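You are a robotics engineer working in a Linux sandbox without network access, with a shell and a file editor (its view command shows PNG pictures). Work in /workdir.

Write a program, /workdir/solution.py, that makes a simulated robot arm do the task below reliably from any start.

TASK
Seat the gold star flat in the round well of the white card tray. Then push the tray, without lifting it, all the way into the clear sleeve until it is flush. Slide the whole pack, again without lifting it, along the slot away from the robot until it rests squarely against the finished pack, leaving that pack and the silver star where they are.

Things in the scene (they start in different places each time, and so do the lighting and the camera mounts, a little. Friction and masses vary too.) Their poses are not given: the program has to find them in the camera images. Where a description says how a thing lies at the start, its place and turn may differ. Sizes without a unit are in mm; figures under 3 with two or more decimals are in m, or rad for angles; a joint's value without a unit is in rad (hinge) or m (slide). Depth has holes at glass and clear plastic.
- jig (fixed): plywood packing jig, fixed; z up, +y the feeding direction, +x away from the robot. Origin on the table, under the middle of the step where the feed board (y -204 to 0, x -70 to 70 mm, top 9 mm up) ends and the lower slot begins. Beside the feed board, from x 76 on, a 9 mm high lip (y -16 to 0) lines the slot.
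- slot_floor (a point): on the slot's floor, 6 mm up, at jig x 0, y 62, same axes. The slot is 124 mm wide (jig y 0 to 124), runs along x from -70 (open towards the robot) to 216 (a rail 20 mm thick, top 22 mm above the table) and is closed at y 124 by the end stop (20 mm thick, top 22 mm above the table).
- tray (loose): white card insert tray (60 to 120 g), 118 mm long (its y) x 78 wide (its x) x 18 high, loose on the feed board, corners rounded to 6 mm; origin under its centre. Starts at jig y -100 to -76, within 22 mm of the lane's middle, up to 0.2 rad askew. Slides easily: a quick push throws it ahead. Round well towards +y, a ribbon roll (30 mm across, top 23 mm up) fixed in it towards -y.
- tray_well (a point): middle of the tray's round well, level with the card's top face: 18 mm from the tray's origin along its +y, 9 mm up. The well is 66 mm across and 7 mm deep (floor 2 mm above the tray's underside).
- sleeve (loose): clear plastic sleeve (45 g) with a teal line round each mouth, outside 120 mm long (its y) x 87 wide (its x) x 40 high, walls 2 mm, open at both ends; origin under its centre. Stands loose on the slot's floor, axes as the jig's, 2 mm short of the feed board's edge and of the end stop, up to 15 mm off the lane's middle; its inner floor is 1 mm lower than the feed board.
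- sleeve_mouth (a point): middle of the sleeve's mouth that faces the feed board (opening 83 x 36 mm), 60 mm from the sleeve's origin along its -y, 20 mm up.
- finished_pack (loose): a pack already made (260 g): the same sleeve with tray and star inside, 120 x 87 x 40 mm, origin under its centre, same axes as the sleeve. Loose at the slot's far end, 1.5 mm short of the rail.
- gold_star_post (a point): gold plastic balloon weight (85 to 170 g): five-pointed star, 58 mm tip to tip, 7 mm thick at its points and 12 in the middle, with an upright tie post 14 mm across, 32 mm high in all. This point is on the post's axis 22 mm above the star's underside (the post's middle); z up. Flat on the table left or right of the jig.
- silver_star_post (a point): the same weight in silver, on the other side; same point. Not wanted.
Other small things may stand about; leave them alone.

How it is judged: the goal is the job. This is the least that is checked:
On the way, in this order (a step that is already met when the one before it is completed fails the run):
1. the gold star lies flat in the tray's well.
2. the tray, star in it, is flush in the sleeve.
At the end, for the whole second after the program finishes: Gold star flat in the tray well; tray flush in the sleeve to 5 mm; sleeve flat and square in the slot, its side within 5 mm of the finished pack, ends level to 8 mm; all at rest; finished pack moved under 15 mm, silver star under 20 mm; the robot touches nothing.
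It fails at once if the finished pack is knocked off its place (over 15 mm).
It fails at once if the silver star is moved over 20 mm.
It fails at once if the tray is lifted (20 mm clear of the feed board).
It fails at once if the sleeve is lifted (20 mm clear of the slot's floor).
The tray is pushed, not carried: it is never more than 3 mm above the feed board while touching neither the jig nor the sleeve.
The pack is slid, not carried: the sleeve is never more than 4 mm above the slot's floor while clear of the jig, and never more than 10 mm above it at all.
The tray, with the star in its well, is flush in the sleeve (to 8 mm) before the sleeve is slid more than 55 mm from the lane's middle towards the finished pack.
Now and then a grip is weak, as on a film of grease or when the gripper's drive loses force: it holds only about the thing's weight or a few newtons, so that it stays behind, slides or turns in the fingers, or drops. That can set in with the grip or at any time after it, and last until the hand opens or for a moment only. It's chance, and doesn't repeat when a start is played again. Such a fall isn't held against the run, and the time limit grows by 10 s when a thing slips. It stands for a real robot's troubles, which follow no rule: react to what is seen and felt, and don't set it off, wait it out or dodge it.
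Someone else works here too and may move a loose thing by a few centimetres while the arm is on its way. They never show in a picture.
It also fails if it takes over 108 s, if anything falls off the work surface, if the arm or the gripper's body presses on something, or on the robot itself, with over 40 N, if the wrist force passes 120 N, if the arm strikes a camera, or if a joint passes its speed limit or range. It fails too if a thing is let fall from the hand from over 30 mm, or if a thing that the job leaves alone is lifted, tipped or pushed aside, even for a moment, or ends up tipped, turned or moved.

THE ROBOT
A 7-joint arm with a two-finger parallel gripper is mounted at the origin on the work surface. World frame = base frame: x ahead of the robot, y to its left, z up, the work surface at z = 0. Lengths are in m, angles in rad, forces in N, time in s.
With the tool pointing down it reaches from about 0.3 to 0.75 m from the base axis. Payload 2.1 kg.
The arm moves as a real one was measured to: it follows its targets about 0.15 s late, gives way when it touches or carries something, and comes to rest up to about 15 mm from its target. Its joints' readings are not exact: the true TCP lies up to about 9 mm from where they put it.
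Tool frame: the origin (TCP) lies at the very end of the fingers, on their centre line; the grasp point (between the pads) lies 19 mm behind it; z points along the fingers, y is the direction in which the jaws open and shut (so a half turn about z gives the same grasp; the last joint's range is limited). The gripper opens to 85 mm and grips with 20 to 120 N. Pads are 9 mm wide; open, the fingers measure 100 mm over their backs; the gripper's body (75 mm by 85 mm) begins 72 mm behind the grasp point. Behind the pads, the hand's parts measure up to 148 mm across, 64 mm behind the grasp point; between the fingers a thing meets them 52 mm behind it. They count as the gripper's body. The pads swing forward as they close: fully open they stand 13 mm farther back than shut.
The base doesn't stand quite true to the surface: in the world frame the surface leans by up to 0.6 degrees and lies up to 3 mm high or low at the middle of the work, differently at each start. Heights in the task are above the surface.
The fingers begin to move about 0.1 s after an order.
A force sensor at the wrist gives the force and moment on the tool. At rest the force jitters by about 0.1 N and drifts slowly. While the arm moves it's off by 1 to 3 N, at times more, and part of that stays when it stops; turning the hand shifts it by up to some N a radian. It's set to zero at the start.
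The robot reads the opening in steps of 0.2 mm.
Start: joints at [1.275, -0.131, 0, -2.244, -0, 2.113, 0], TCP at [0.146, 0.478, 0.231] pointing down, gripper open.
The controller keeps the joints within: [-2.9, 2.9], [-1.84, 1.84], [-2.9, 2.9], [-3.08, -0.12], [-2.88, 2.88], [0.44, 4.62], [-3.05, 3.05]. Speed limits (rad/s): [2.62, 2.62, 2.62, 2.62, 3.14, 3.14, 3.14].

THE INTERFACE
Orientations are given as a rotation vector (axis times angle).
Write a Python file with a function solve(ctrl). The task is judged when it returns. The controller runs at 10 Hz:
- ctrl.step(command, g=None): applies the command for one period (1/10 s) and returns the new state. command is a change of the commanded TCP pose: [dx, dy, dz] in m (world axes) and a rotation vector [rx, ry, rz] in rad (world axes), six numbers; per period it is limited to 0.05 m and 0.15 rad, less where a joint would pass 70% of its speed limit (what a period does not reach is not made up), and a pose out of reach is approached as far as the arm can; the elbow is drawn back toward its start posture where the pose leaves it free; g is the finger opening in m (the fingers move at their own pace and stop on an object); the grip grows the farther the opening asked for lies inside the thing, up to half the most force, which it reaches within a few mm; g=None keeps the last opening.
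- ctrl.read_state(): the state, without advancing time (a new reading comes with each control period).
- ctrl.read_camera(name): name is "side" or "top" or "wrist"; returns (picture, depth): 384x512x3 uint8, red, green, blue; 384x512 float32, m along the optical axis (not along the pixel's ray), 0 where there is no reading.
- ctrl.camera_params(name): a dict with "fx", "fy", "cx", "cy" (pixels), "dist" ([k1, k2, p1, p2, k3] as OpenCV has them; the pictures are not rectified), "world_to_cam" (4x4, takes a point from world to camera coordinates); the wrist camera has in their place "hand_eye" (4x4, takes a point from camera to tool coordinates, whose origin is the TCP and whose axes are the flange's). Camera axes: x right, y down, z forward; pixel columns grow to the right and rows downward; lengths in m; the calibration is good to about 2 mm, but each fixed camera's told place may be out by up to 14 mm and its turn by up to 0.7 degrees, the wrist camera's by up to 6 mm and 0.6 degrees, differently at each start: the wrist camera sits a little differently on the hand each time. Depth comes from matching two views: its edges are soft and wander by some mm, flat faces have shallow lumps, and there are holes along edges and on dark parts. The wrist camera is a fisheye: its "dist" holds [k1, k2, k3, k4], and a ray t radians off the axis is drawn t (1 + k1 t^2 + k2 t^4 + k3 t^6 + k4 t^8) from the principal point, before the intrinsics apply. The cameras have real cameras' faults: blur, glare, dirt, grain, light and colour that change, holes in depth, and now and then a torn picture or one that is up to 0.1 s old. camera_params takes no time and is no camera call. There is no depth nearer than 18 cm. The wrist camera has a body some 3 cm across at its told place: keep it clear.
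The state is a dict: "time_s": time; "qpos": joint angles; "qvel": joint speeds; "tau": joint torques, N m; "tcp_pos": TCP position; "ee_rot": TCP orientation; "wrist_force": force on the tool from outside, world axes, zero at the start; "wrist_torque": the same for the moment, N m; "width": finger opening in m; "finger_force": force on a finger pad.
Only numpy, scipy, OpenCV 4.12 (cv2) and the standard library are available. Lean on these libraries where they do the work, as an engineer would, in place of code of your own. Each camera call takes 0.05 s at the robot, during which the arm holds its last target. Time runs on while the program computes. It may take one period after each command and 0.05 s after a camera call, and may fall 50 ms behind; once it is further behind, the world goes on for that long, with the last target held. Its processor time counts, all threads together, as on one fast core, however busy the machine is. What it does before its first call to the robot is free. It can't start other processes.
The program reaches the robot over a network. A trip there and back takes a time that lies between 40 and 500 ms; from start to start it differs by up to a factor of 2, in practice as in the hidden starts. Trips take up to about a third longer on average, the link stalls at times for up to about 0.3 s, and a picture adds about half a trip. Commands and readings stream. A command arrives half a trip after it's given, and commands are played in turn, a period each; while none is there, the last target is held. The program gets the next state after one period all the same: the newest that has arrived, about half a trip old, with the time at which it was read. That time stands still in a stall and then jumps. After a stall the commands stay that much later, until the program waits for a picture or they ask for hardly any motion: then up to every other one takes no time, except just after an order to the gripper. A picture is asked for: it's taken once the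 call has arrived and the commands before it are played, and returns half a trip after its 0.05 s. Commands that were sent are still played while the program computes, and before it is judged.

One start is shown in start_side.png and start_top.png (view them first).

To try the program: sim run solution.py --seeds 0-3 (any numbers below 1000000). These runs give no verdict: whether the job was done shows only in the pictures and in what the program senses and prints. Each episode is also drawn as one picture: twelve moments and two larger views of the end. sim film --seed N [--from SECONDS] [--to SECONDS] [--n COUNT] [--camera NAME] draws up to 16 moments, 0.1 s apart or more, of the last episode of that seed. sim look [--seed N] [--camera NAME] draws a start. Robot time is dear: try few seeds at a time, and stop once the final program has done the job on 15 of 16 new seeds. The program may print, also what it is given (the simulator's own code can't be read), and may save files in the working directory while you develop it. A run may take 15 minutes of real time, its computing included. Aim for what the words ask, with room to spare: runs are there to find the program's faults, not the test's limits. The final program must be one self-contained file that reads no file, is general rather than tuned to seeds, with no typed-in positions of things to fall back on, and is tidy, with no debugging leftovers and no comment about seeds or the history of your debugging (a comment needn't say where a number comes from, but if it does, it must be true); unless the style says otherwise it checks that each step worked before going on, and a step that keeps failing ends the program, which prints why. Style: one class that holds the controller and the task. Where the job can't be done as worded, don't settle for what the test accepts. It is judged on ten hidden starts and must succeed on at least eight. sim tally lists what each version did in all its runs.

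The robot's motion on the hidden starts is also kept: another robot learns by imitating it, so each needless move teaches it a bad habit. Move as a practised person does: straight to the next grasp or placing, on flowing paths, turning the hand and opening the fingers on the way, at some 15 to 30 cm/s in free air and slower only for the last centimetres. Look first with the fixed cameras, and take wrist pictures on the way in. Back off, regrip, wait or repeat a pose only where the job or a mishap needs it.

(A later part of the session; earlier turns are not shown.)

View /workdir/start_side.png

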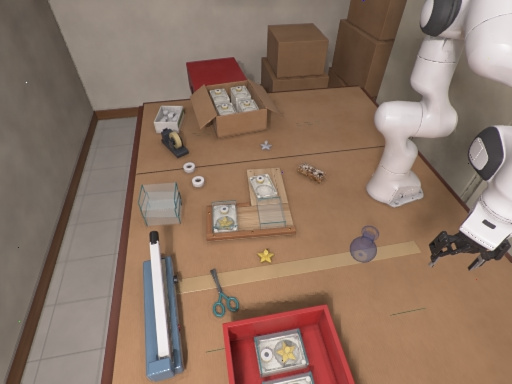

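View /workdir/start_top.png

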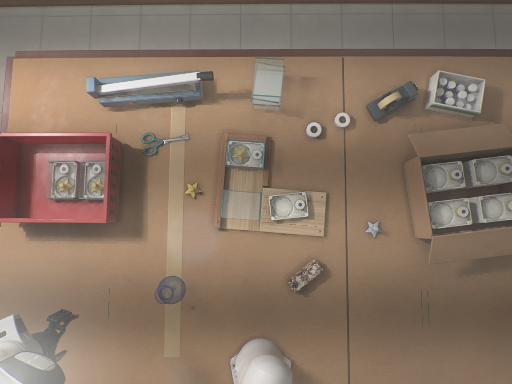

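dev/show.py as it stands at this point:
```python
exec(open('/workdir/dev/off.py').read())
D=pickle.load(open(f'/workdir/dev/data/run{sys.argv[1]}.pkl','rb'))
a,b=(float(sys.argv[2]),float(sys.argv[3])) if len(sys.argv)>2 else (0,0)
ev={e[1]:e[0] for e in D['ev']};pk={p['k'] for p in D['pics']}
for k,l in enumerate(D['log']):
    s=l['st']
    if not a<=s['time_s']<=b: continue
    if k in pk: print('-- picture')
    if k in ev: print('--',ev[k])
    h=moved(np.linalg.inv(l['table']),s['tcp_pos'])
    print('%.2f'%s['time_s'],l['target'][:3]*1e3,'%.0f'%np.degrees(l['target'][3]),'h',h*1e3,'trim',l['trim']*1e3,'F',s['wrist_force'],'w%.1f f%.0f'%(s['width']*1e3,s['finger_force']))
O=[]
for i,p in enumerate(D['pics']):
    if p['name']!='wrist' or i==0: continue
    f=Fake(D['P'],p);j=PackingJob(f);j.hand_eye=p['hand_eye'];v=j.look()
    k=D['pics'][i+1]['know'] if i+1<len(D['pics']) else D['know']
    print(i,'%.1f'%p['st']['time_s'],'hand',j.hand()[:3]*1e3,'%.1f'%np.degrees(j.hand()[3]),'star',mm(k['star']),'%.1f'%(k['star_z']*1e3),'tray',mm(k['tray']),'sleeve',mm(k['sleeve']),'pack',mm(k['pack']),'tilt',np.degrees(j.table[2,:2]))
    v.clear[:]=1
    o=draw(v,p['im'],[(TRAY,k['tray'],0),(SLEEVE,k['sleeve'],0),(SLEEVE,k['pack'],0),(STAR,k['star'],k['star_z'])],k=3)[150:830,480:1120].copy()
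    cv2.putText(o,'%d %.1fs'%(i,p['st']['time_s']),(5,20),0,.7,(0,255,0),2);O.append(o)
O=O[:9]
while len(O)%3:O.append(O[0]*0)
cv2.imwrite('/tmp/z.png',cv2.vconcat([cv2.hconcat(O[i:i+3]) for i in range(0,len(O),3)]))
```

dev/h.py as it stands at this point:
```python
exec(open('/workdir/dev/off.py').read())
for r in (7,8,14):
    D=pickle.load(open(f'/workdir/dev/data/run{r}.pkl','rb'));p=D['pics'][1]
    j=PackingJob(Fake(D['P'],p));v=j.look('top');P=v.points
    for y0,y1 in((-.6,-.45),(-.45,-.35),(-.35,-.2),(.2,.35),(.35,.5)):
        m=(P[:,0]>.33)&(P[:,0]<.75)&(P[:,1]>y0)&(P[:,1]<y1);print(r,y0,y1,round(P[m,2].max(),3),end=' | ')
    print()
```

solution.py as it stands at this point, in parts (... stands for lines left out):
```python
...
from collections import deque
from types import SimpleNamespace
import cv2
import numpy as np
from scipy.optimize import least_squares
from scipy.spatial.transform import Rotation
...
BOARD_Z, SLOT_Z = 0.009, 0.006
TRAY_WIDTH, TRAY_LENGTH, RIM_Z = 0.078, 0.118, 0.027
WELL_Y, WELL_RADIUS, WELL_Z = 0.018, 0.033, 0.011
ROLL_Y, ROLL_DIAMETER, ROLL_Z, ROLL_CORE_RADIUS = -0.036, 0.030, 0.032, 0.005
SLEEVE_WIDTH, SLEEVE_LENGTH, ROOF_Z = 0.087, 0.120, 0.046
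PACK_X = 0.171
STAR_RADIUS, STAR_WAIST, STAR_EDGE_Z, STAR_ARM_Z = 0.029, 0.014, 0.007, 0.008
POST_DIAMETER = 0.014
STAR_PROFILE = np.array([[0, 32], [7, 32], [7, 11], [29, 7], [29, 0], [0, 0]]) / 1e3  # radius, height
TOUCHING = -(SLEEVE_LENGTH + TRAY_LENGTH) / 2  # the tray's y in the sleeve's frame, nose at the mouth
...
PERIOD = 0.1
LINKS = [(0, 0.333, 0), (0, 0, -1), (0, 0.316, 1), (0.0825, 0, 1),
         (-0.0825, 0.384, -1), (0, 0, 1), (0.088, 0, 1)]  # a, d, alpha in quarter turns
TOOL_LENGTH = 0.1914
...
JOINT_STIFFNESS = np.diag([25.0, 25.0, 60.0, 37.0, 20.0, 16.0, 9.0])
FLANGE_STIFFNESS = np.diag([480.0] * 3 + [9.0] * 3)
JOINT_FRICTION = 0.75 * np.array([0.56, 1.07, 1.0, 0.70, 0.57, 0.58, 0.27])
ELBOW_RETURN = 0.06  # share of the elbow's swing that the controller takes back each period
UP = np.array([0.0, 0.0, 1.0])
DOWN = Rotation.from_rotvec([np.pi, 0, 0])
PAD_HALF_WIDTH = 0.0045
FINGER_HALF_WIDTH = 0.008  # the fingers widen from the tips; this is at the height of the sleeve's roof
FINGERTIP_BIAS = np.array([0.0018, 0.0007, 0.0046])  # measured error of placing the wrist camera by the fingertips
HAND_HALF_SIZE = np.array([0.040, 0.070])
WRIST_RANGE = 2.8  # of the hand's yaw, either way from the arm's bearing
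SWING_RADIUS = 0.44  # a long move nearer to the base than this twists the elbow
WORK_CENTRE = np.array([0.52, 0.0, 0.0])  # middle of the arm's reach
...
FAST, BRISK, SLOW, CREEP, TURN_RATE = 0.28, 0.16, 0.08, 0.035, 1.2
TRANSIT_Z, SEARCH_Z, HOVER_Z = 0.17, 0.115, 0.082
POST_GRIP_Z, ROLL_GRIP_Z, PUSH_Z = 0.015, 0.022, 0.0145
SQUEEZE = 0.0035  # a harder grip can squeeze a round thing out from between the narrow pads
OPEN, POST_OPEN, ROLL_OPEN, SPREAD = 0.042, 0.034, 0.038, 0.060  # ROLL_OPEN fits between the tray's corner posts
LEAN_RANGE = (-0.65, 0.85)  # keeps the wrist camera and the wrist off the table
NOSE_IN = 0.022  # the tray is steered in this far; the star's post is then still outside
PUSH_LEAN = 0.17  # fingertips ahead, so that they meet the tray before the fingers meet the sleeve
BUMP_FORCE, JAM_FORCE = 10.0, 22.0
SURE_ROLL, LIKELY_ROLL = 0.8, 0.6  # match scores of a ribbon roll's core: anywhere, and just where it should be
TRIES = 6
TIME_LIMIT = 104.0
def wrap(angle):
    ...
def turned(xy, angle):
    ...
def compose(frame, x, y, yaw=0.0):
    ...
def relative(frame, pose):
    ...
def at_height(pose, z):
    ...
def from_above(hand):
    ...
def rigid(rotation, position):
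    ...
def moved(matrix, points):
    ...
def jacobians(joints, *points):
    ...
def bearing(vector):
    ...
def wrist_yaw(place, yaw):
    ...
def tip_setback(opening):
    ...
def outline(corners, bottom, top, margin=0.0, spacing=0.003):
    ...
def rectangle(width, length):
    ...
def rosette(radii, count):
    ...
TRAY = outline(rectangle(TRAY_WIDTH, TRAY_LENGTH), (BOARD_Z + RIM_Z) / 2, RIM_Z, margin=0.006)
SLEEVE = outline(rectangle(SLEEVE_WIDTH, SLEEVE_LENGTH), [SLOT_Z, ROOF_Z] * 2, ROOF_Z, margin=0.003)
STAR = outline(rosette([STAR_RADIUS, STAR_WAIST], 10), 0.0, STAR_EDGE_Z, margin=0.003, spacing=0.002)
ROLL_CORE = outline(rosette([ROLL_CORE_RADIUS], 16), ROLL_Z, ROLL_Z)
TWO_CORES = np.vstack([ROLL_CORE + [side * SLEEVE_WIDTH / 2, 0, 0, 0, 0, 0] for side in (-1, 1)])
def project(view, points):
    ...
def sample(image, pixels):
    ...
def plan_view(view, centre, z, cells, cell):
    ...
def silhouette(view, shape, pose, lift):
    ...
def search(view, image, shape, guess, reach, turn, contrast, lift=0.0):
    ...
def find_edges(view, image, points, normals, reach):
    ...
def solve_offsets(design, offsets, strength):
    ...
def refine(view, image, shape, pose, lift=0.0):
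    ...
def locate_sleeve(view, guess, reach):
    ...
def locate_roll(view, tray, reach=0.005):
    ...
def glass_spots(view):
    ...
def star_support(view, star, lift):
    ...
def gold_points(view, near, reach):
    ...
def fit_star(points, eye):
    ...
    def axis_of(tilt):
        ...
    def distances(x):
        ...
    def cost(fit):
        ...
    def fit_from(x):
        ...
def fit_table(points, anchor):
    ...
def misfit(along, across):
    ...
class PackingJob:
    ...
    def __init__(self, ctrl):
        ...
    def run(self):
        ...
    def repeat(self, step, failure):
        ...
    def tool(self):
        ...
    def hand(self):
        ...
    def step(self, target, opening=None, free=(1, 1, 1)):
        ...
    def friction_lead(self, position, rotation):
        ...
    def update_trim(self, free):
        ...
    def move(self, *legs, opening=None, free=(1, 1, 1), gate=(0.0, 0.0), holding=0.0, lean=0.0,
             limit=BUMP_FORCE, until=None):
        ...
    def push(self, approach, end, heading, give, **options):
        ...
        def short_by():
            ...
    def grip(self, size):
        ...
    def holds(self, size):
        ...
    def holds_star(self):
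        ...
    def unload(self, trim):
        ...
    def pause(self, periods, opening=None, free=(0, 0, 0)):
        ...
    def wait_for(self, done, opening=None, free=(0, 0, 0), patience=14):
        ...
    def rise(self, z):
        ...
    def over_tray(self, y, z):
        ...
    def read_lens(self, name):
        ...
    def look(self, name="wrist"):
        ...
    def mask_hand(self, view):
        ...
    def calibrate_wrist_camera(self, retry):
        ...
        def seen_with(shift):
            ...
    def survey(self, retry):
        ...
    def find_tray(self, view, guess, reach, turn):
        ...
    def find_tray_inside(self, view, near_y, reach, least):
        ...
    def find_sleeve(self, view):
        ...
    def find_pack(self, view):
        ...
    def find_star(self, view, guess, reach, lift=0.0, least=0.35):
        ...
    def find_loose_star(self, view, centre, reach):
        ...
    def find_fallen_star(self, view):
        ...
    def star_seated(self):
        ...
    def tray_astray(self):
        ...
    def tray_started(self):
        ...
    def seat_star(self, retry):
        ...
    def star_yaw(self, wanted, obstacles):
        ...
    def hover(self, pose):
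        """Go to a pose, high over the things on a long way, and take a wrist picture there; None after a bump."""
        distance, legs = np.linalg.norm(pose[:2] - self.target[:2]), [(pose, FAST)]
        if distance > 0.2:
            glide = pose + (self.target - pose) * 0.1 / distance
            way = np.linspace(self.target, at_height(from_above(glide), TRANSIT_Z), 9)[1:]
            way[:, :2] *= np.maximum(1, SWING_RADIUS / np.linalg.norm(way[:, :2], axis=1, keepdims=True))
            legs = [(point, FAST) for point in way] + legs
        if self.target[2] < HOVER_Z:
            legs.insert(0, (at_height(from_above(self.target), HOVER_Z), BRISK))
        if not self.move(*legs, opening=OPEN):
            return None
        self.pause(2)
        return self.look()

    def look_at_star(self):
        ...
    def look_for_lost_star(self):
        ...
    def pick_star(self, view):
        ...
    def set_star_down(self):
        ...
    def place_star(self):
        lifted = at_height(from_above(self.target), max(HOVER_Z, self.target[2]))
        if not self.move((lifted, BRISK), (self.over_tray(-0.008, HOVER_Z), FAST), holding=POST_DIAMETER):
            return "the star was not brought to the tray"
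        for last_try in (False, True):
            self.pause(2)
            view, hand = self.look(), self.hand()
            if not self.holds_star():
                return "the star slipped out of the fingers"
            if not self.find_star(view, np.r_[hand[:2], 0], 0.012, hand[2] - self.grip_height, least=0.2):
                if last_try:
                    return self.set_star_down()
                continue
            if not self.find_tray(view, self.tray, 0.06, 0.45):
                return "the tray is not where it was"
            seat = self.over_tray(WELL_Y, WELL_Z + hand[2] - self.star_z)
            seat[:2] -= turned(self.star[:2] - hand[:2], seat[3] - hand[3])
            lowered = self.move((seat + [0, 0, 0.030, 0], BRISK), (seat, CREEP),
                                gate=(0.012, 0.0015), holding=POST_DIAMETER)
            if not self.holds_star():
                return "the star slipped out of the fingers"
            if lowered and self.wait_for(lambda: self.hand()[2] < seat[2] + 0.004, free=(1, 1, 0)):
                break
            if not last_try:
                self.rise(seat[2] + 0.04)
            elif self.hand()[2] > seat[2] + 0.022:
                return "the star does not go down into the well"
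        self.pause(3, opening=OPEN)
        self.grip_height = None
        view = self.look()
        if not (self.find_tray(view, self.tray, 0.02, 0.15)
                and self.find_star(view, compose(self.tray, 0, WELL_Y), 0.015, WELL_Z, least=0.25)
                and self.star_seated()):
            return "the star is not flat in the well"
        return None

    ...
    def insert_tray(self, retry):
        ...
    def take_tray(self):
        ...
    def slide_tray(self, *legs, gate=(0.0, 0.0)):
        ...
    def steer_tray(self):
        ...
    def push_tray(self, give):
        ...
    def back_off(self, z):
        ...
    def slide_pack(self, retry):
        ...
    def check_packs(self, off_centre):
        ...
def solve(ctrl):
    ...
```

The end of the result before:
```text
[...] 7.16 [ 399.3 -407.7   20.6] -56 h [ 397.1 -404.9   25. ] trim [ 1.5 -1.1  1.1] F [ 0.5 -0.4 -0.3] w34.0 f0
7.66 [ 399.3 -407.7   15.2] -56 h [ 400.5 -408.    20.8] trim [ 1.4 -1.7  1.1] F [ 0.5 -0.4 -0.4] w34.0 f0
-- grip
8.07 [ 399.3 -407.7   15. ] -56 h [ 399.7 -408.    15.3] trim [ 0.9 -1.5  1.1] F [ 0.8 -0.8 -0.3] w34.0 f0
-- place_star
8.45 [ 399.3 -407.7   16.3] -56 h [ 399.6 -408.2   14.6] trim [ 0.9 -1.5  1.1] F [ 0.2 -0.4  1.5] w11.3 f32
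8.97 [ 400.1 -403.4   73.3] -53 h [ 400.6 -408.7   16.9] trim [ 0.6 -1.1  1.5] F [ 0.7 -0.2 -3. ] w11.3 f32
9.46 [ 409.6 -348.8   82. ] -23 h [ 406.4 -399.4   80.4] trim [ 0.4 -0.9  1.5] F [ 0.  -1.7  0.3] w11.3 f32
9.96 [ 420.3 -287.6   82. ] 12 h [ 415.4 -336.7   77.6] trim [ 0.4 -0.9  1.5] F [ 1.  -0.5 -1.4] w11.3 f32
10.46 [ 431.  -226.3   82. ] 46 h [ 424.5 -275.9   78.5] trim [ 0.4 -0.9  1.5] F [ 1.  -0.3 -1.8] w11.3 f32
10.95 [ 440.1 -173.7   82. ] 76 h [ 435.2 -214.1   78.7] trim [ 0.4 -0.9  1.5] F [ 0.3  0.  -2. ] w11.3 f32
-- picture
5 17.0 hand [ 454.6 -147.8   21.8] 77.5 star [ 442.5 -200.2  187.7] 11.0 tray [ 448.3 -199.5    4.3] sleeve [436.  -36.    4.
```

```bash
cd /workdir; python3 - <<'E'
exec(open('dev/off.py').read())
for r in (12,13,14,16,17,19,20,21,22,23,25):
    D=pickle.load(open(f'dev/data/run{r}.pkl','rb'));out=[]
    W=[p for p in D['pics'] if p['name']=='wrist' and p['k']>0]
    for p in W[:2]:
        s=p['st'];J,=jacobians(s['qpos'],np.array(s['tcp_pos']));v=J@s['qvel'];n=D['log'][p['k']+1]['st'];b=D['log'][p['k']-1]['st']
        out.append(('v',(v[:3]*1e3).round().tolist(),'w %.0f'%(np.linalg.norm(v[3:])*1e3),'later',((np.array(n['tcp_pos'])-s['tcp_pos'])*1e3).round(1).tolist(),'dt %.2f'%(s['time_s']-b['time_s'])))
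    print(r,*out)
E
python3 dev/show.py 25 0 0 | cut -c1-170
```

View /tmp/z.png

```text
12 ('v', [-3.0, 1.0, -5.0], 'w 18', 'later', [-0.3, -0.2, -0.2], 'dt 0.45') ('v', [3.0, 0.0, 1.0], 'w 25', 'later', [0.1, -0.0, 0.0], 'dt 0.42')
13 ('v', [0.0, 7.0, -3.0], 'w 48', 'later', [-0.3, 0.1, -0.3], 'dt 0.38') ('v', [1.0, 0.0, 0.0], 'w 6', 'later', [0.1, -0.0, 0.0], 'dt 0.48')
14 ('v', [5.0, -12.0, -1.0], 'w 42', 'later', [0.2, -1.3, -0.2], 'dt 0.47') ('v', [-1.0, -1.0, -1.0], 'w 2', 'later', [-0.0, -0.0, -0.0], 'dt 0.58')
16 ('v', [-2.0, -1.0, -1.0], 'w 23', 'later', [-0.0, 0.1, 0.1], 'dt 0.51') ('v', [-3.0, -1.0, -3.0], 'w 7', 'later', [-0.2, -0.2, -0.1], 'dt 0.38')
17 ('v', [-5.0, -9.0, -1.0], 'w 24', 'later', [-0.2, -0.5, -0.1], 'dt 0.46') ('v', [-1.0, 0.0, -0.0], 'w 6', 'later', [-0.0, 0.0, -0.0], 'dt 0.37')
19 ('v', [2.0, -1.0, 1.0], 'w 7', 'later', [0.2, -0.2, 0.0], 'dt 0.43') ('v', [0.0, -5.0, -0.0], 'w 15', 'later', [-0.0, -0.9, -0.0], 'dt 0.55')
20 ('v', [-2.0, 2.0, -1.0], 'w 26', 'later', [-0.0, 0.1, 0.0], 'dt 0.51') ('v', [1.0, -1.0, 1.0], 'w 5', 'later', [0.1, -0.0, 0.0], 'dt 0.45')
21 ('v', [6.0, 0.0, 10.0], 'w 29', 'later', [0.6, 0.5, 0.4], 'dt 0.50') ('v', [9.0, 11.0, 3.0], 'w 21', 'later', [0.2, 0.6, 0.1], 'dt 0.49')
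22 ('v', [-2.0, 3.0, -4.0], 'w 21', 'later', [-0.4, 0.1, -0.7], 'dt 0.53') ('v', [1.0, -0.0, -0.0], 'w 2', 'later', [0.0, -0.0, 0.0], 'dt 0.42')
23 ('v', [1.0, -4.0, -1.0], 'w 9', 'later', [0.0, -0.1, -0.0], 'dt 0.45') ('v', [1.0, -3.0, 1.0], 'w 5', 'later', [0.1, -0.3, -0.0], 'dt 0.43')
25 ('v', [8.0, -3.0, 17.0], 'w 50', 'later', [1.1, -0.0, 1.8], 'dt 0.39') ('v', [-2.0, -6.0, 0.0], 'w 25', 'later', [0.1, 0.0, 0.0], 'dt 0.38')
2 5.5 hand [ 384.9 -389.    73.7] -21.2 star [ 441.5 -171.8  -17.5] 0.0 tray [ 439.  -178.1  167.5] sleeve [436.  -36.    4.3] pack [594.5 -23.2   4.3] tilt [ 0.7 -0.2]
3 11.7 hand [ 440.9 -170.    80.6] 77.1 star [ 442.9 -197.   -28.8] 65.9 tray [ 445.9 -183.1  167.5] sleeve [436.  -36.    4.3] pack [594.5 -23.2   4.3] tilt [ 0.6 -0.2]
4 14.7 hand [ 443.8 -197.7   28.1] 77.5 star [ 442.5 -200.2  187.7] 11.0 tray [ 446.3 -182.6  167.3] sleeve [436.  -36.    4.3] pack [594.5 -23.2   4.3] tilt [ 0.6 -0.2]
5 17.0 hand [ 454.6 -147.8   21.8] 77.5 star [ 442.5 -200.2  187.7] 11.0 tray [ 448.3 -199.5    4.3] sleeve [436.  -36.    4.3] pack [594.5 -23.2   4.3] tilt [ 0.6 -0.1]
6 20.4 hand [ 450.5 -235.5   22. ] -84.9 star [ 442.5 -200.2  187.7] 11.0 tray [ 451.7 -133.     5.3] sleeve [442.8 -36.4   5.3] pack [594.5 -23.2   4.3] tilt [ 0.4 -0. ]
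7 23.1 hand [ 452.7 -167.4   21.1] -84.7 star [ 442.5 -200.2  187.7] 11.0 tray [ 450.6 -133.9    5.2] sleeve [441.5 -34.4   5.6] pack [594.5 -23.2   4.3] tilt [0.3 0.1]
8 27.0 hand [448.7 -98.   16. ] -84.7 star [ 442.5 -200.2  187.7] 11.0 tray [514.  -26.5   5.5] sleeve [514.1 -26.5   5.5] pack [600.9 -21.    5.9] tilt [ 0.4 -0. ]
```

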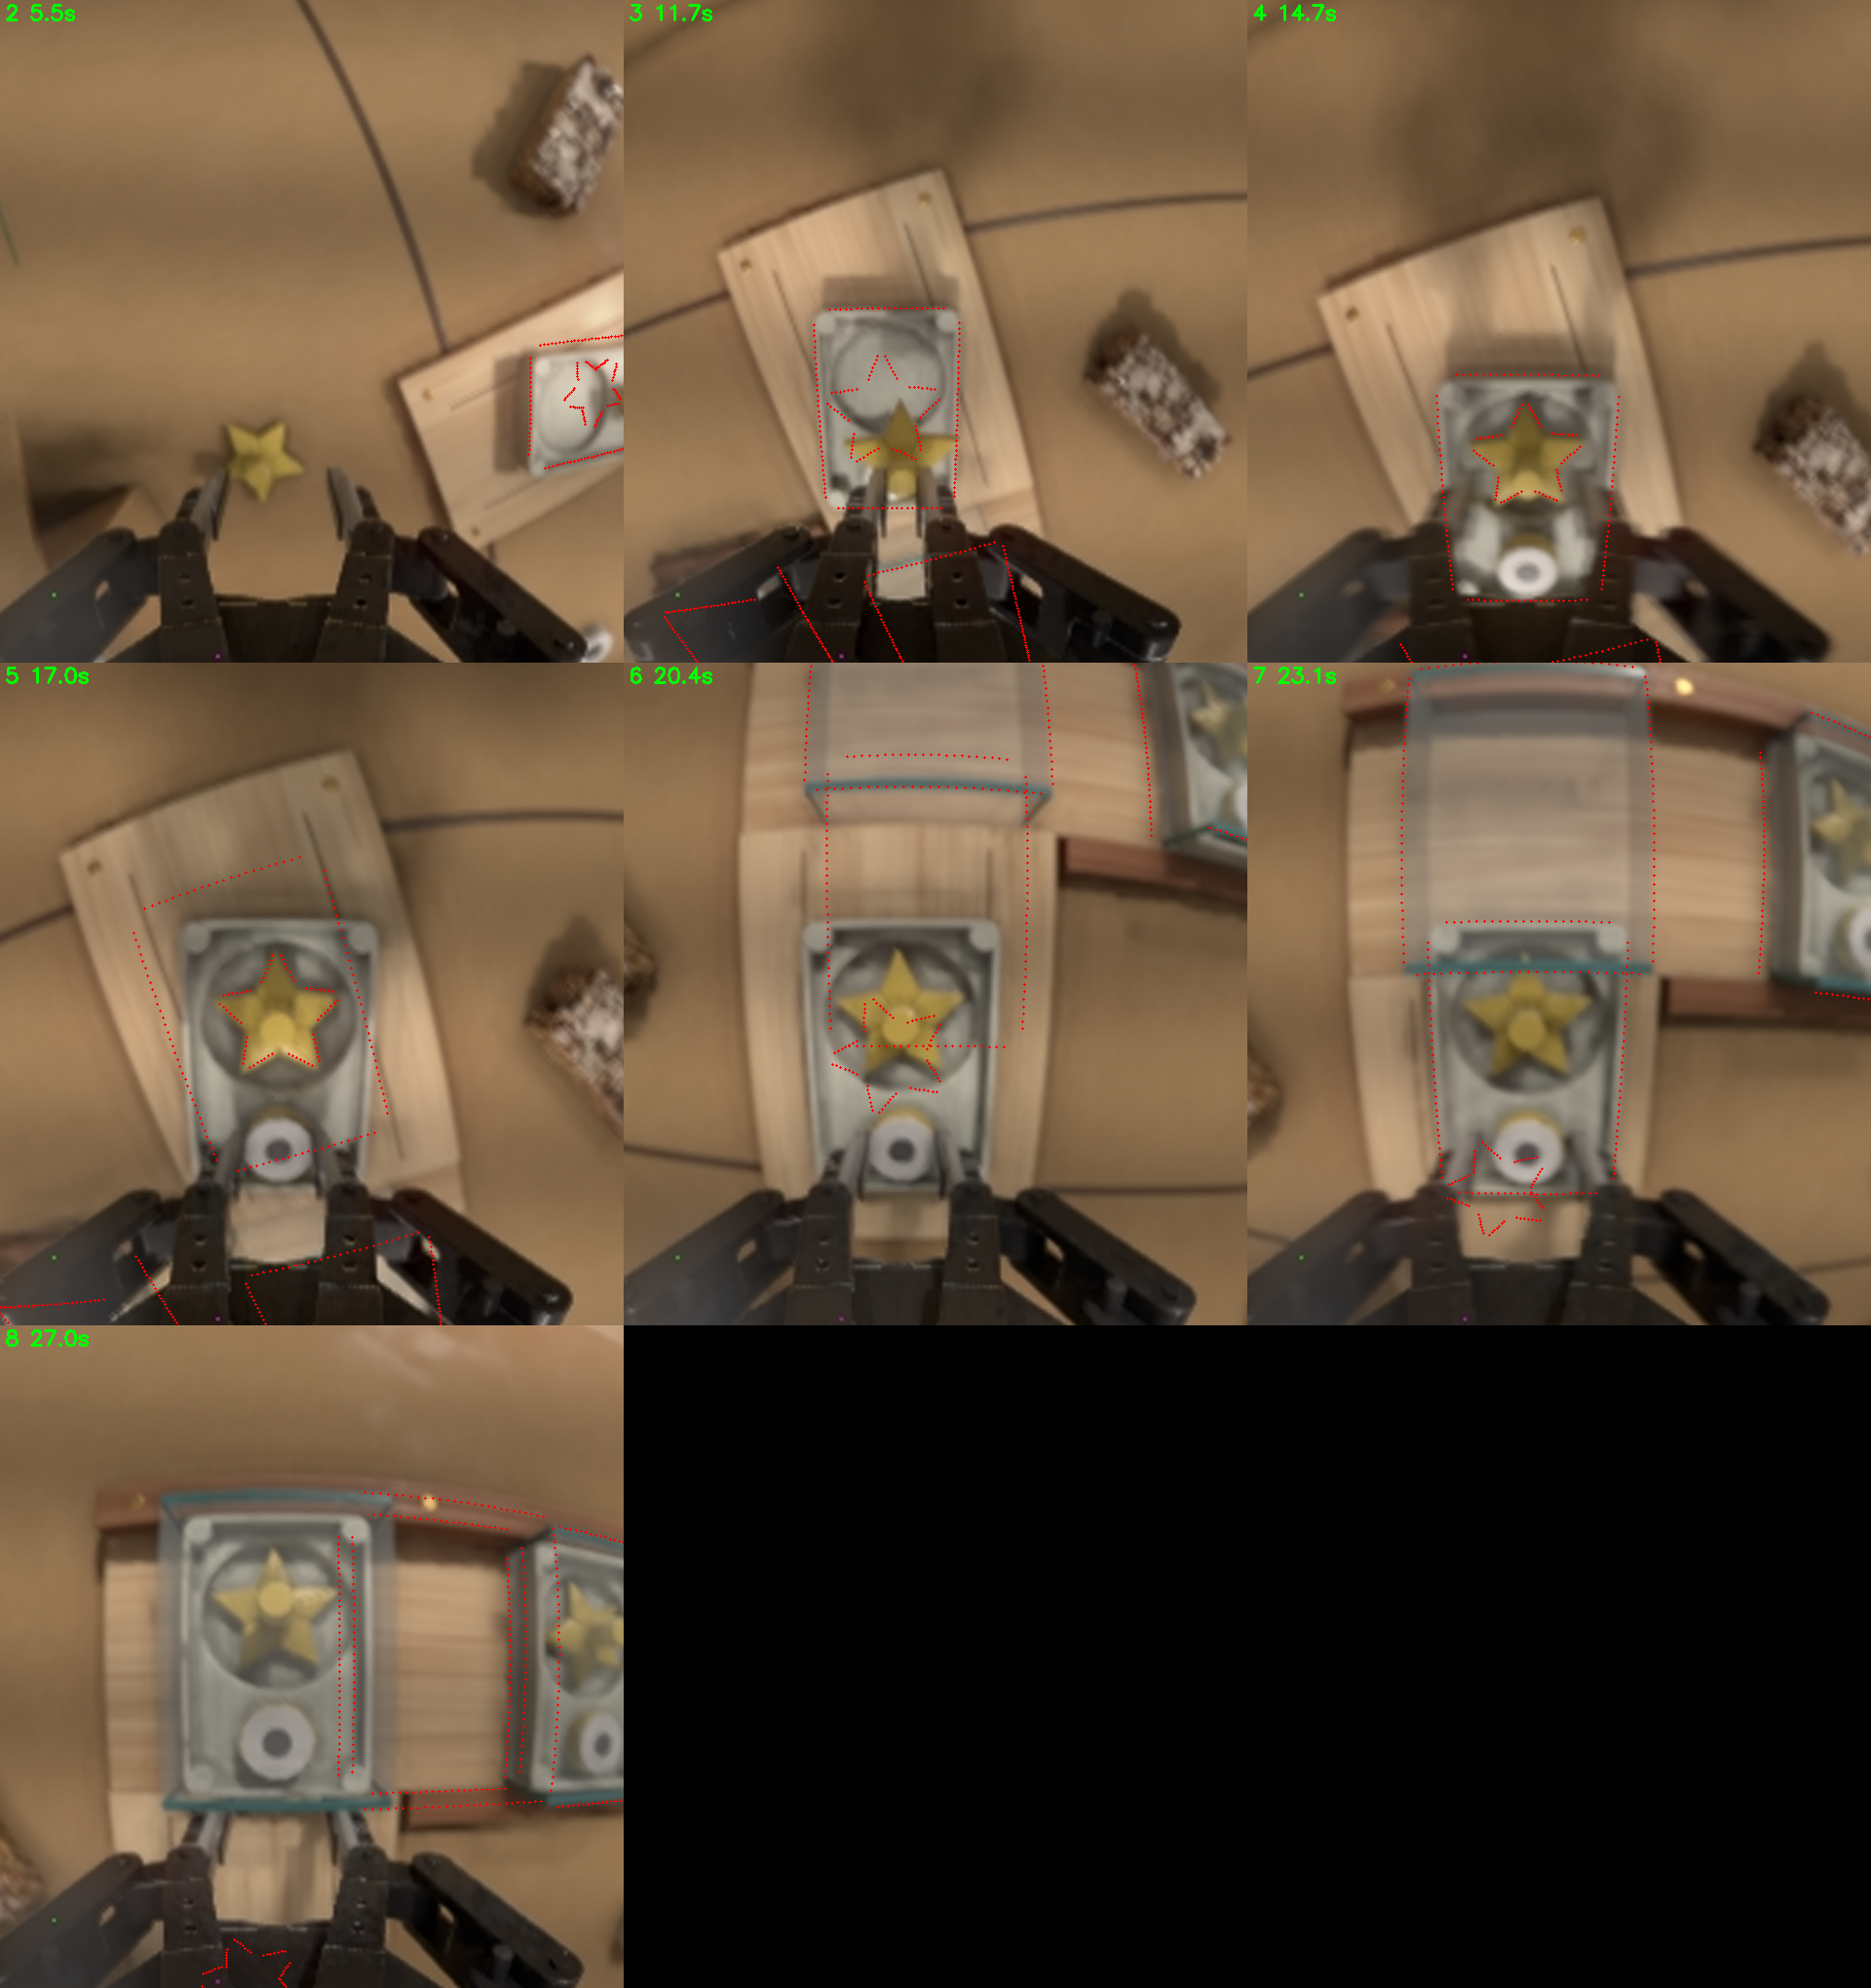

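```bash
cd /workdir; python3 - <<'E'
s=open('solution.py').read()
a='''        self.pause(2)
        return self.look()
'''
assert s.count(a)==1
open('solution.py','w').write(s.replace(a,a.replace('2','3')))
E
md5sum solution.py; sim run solution.py --seeds 500-503 | grep -v drawn
```

```text
228318ef03b00c21649800b94990a63f  solution.py
seed 500: ran (31.49 s, 0.6 s of it while the program computed)
  peaks (forces smoothed over 0.04 s; joint_speed as a share of its limit): {'wrist_N': 13.32, 'joint_speed': 0.36}; upsets: ['gold_star was moved 22 mm at 1.9 s']
seed 501: ran (31.87 s, 0.68 s of it while the program computed)
  peaks (forces smoothed over 0.04 s; joint_speed as a share of its limit): {'wrist_N': 14.34, 'joint_speed': 0.35}
  printed:
    28.0 s: the two packs are not seen side by side
seed 502: ran (32.29 s, 0.62 s of it while the program computed)
  peaks (forces smoothed over 0.04 s; joint_speed as a share of its limit): {'wrist_N': 12.84, 'joint_speed': 0.37}; upsets: ['gold_star was moved 20 mm at 2.5 s']
seed 503: ran (35.03 s, 0.56 s of it while the program computed)
  peaks (forces smoothed over 0.04 s; joint_speed as a share of its limit): {'wrist_N': 11.58, 'joint_speed': 0.37}
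4 run
```

```bash
cd /workdir; cat > dev/ends.py <<'E'
import subprocess,sys,cv2,numpy as np
O=[]
for a in sys.argv[1:]:
    s,t=a.split(':')
    f=subprocess.run(f'sim film --seed {s} --from {t} --n 1 --camera side',shell=True,capture_output=True,text=True).stdout.split()[-1]
    im=cv2.imread(f);o=cv2.resize(im[205:355,225:425],None,fx=2.4,fy=2.4,interpolation=cv2.INTER_CUBIC)
    cv2.putText(o,a,(5,22),0,.7,(0,255,0),2);O.append(o)
while len(O)%4:O.append(O[0]*0)
cv2.imwrite('/tmp/z.png',cv2.vconcat([cv2.hconcat(O[i:i+4]) for i in range(0,len(O),4)]))
E
python3 dev/ends.py 500:31.4 501:27.9 501:31.8 502:32.2 503:35
```

View /tmp/z.png

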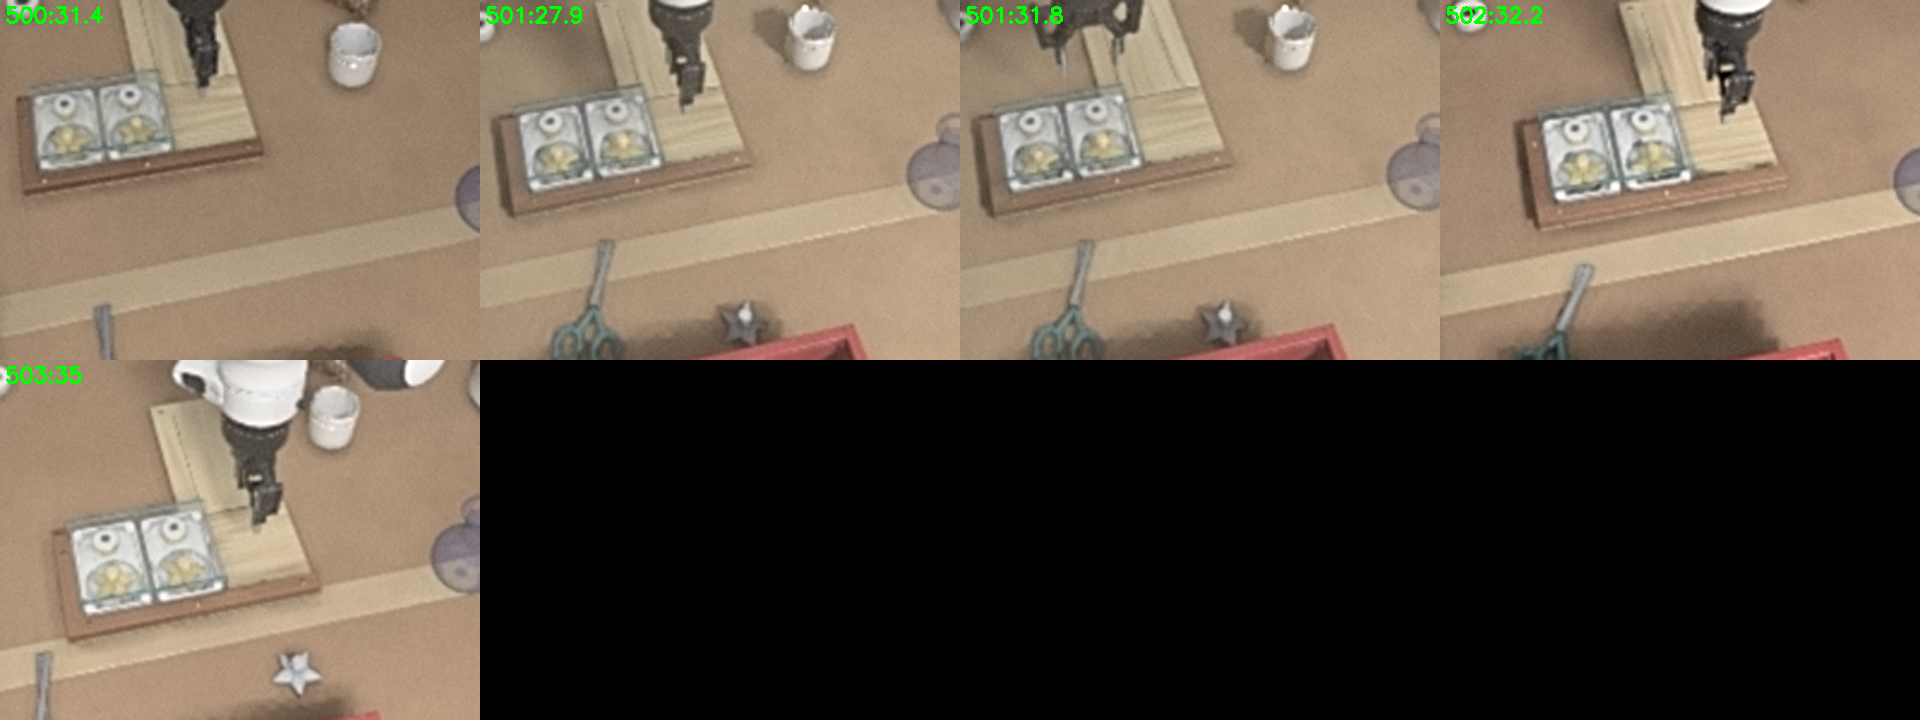

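```bash
cd /workdir; sim run solution.py --seeds 504-507 | grep -v drawn
```

```text
seed 504: ran (32.88 s, 0.65 s of it while the program computed)
  peaks (forces smoothed over 0.04 s; joint_speed as a share of its limit): {'wrist_N': 11.78, 'joint_speed': 0.34}
  printed:
    8.5 s: the star was not brought to the tray
seed 505: ran (29.57 s, 0.52 s of it while the program computed)
  peaks (forces smoothed over 0.04 s; joint_speed as a share of its limit): {'wrist_N': 12.4, 'joint_speed': 0.33}
seed 506: ran (32.6 s, 0.53 s of it while the program computed)
  peaks (forces smoothed over 0.04 s; joint_speed as a share of its limit): {'wrist_N': 12.35, 'joint_speed': 0.34}; upsets: ['gold_star was moved 34 mm at 2.9 s']
seed 507: ran (30.08 s, 0.54 s of it while the program computed)
  peaks (forces smoothed over 0.04 s; joint_speed as a share of its limit): {'wrist_N': 9.68, 'joint_speed': 0.33}
4 run
```

```bash
cd /workdir; sim run solution.py --seeds 508-511 | grep -v drawn
```

```text
seed 508: ran (28.35 s, 0.53 s of it while the program computed)
  peaks (forces smoothed over 0.04 s; joint_speed as a share of its limit): {'wrist_N': 12.93, 'joint_speed': 0.33}; upsets: ['gold_star was moved 34 mm at 2.4 s']
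seed 509: ran (28.81 s, 0.42 s of it while the program computed)
  peaks (forces smoothed over 0.04 s; joint_speed as a share of its limit): {'wrist_N': 10.86, 'joint_speed': 0.34}
seed 510: ran (33.94 s, 0.6 s of it while the program computed)
  peaks (forces smoothed over 0.04 s; joint_speed as a share of its limit): {'wrist_N': 11.44, 'joint_speed': 0.34}
  printed:
    29.9 s: the two packs are not seen side by side
seed 511: ran (28.35 s, 0.54 s of it while the program computed)
  peaks (forces smoothed over 0.04 s; joint_speed as a share of its limit): {'wrist_N': 10.88, 'joint_speed': 0.34}
4 run
```

```bash
cd /workdir; sim run solution.py --seeds 512-515 | grep -v drawn
```

```text
seed 512: ran (33.43 s, 0.63 s of it while the program computed)
  peaks (forces smoothed over 0.04 s; joint_speed as a share of its limit): {'wrist_N': 15.45, 'joint_speed': 0.36}
seed 513: ran (28.05 s, 0.61 s of it while the program computed)
  peaks (forces smoothed over 0.04 s; joint_speed as a share of its limit): {'wrist_N': 9.79, 'joint_speed': 0.33}; upsets: ['gold_star was moved 31 mm at 2.4 s']
seed 514: ran (31.92 s, 0.6 s of it while the program computed)
  peaks (forces smoothed over 0.04 s; joint_speed as a share of its limit): {'wrist_N': 13.22, 'joint_speed': 0.33}
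seed 515: ran (34.03 s, 0.58 s of it while the program computed)
  peaks (forces smoothed over 0.04 s; joint_speed as a share of its limit): {'wrist_N': 13.1, 'joint_speed': 0.37}
4 run
```

```bash
cd /workdir; sed -i 's/im\[205:355,225:425\],None,fx=2.4,fy=2.4/im[195:315,215:375],None,fx=3,fy=3/' dev/ends.py; python3 dev/ends.py 504:32.8 505:29.5 506:32.5 507:30 508:28.3 509:28.8 510:33.9 511:28.3 512:33.4 513:28 514:31.9 515:34; sim tally | tail -14; md5sum solution.py; grep -n "print\|open(" solution.py; sim film --seed 504 --from 7.2 --to 9.2 --n 6 --camera wrist | sed 's/picture: //' | xargs -I{} cp {} /tmp/a.png
```

View /tmp/z.png

View /tmp/a.png

```text
versions 1-8: 13 runs
version 9, dev/rec.py: 3 runs, on seeds 1,13,60; peak wrist force 12 N, highest fall 0 mm, largest shift of a thing to be left alone 2 mm
version 10, dev/rec.py: 2 runs, on seeds 61-62; peak wrist force 4 N, highest fall 22 mm, largest shift of a thing to be left alone 0 mm
version 11, dev/rec.py: 2 runs, on seeds 61-62; peak wrist force 10 N, highest fall 22 mm, largest shift of a thing to be left alone 1 mm
version 12, dev/rec.py: 2 runs, on seeds 11,61; peak wrist force 11 N, highest fall 20 mm, largest shift of a thing to be left alone 1 mm
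version 13, dev/rec.py: 1 runs, on seeds 63; peak wrist force 10 N, highest fall 0 mm, largest shift of a thing to be left alone 1 mm
version 14, solution.py: 8 runs, on seeds 200-207; peak wrist force 17 N, highest fall 0 mm, largest shift of a thing to be left alone 2 mm
version 15, solution.py: 4 runs, on seeds 207,300-302; peak wrist force 20 N, highest fall 0 mm, largest shift of a thing to be left alone 1 mm
version 16, dev/rec.py: 2 runs, on seeds 207,302; peak wrist force 20 N, highest fall 0 mm, largest shift of a thing to be left alone 1 mm
version 17, solution.py: 4 runs, on seeds 400-403; peak wrist force 13 N, highest fall 0 mm, largest shift of a thing to be left alone 1 mm
version 18, dev/rec.py: 1 runs, on seeds 401; peak wrist force 2 N, highest fall 0 mm, largest shift of a thing to be left alone 0 mm
version 19, dev/rec.py: 1 runs, on seeds 401; peak wrist force 11 N, highest fall 0 mm, largest shift of a thing to be left alone 1 mm
version 20, solution.py as it stands: 16 runs, on seeds 500-515; peak wrist force 15 N, highest fall 0 mm, largest shift of a thing to be left alone 2 mm
228318ef03b00c21649800b94990a63f  solution.py
388:            print(f"{self.state['time_s']:.1f} s: {trouble}")
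1008:        print(f"Stopped: {failure}")
```

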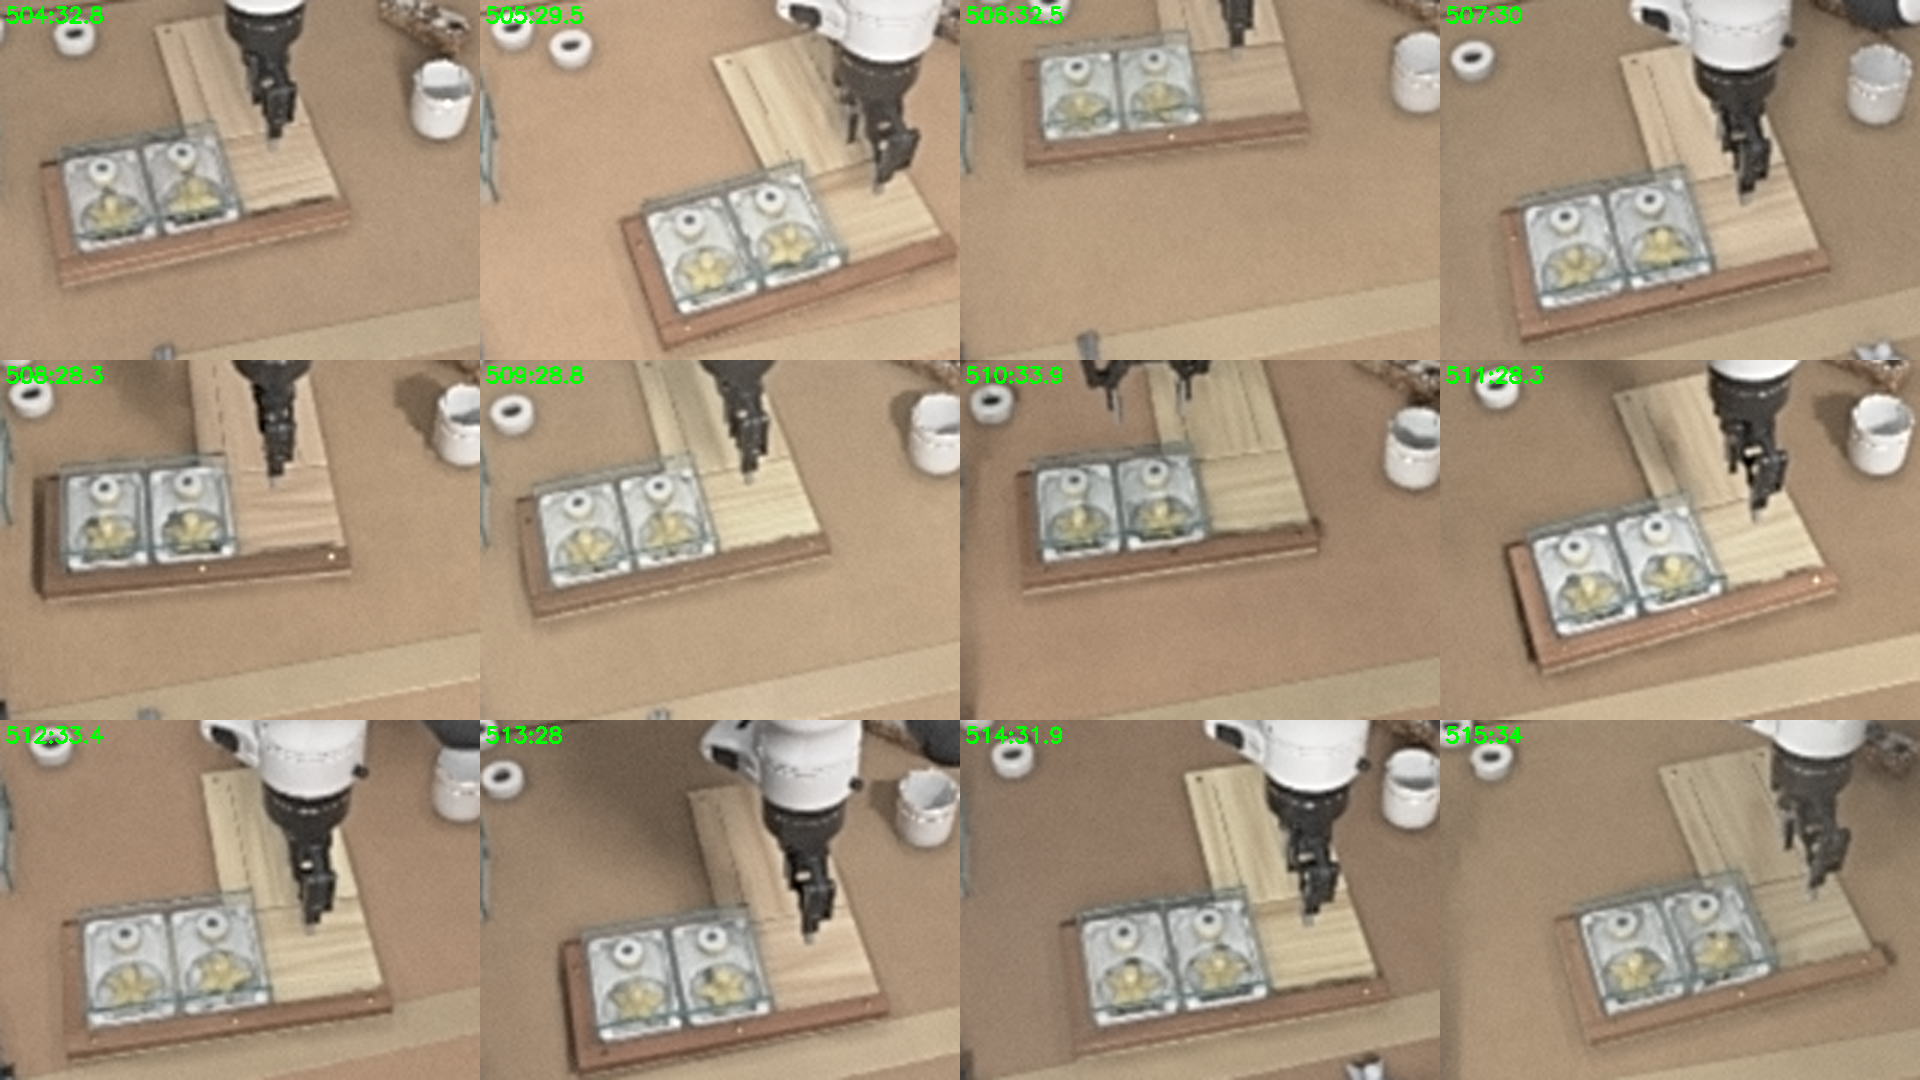

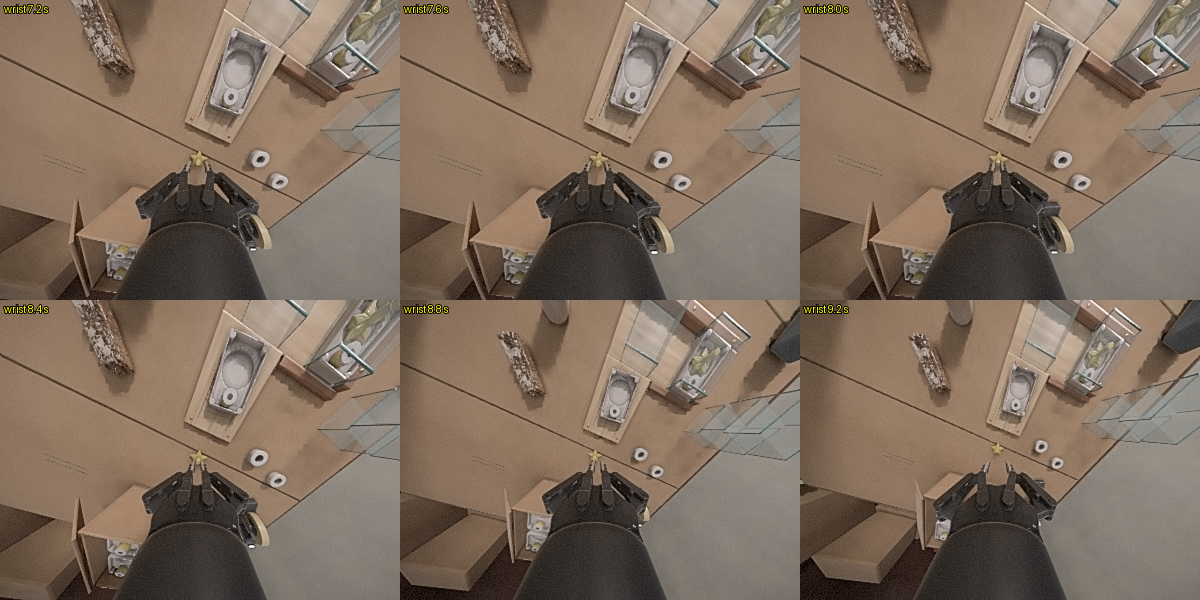

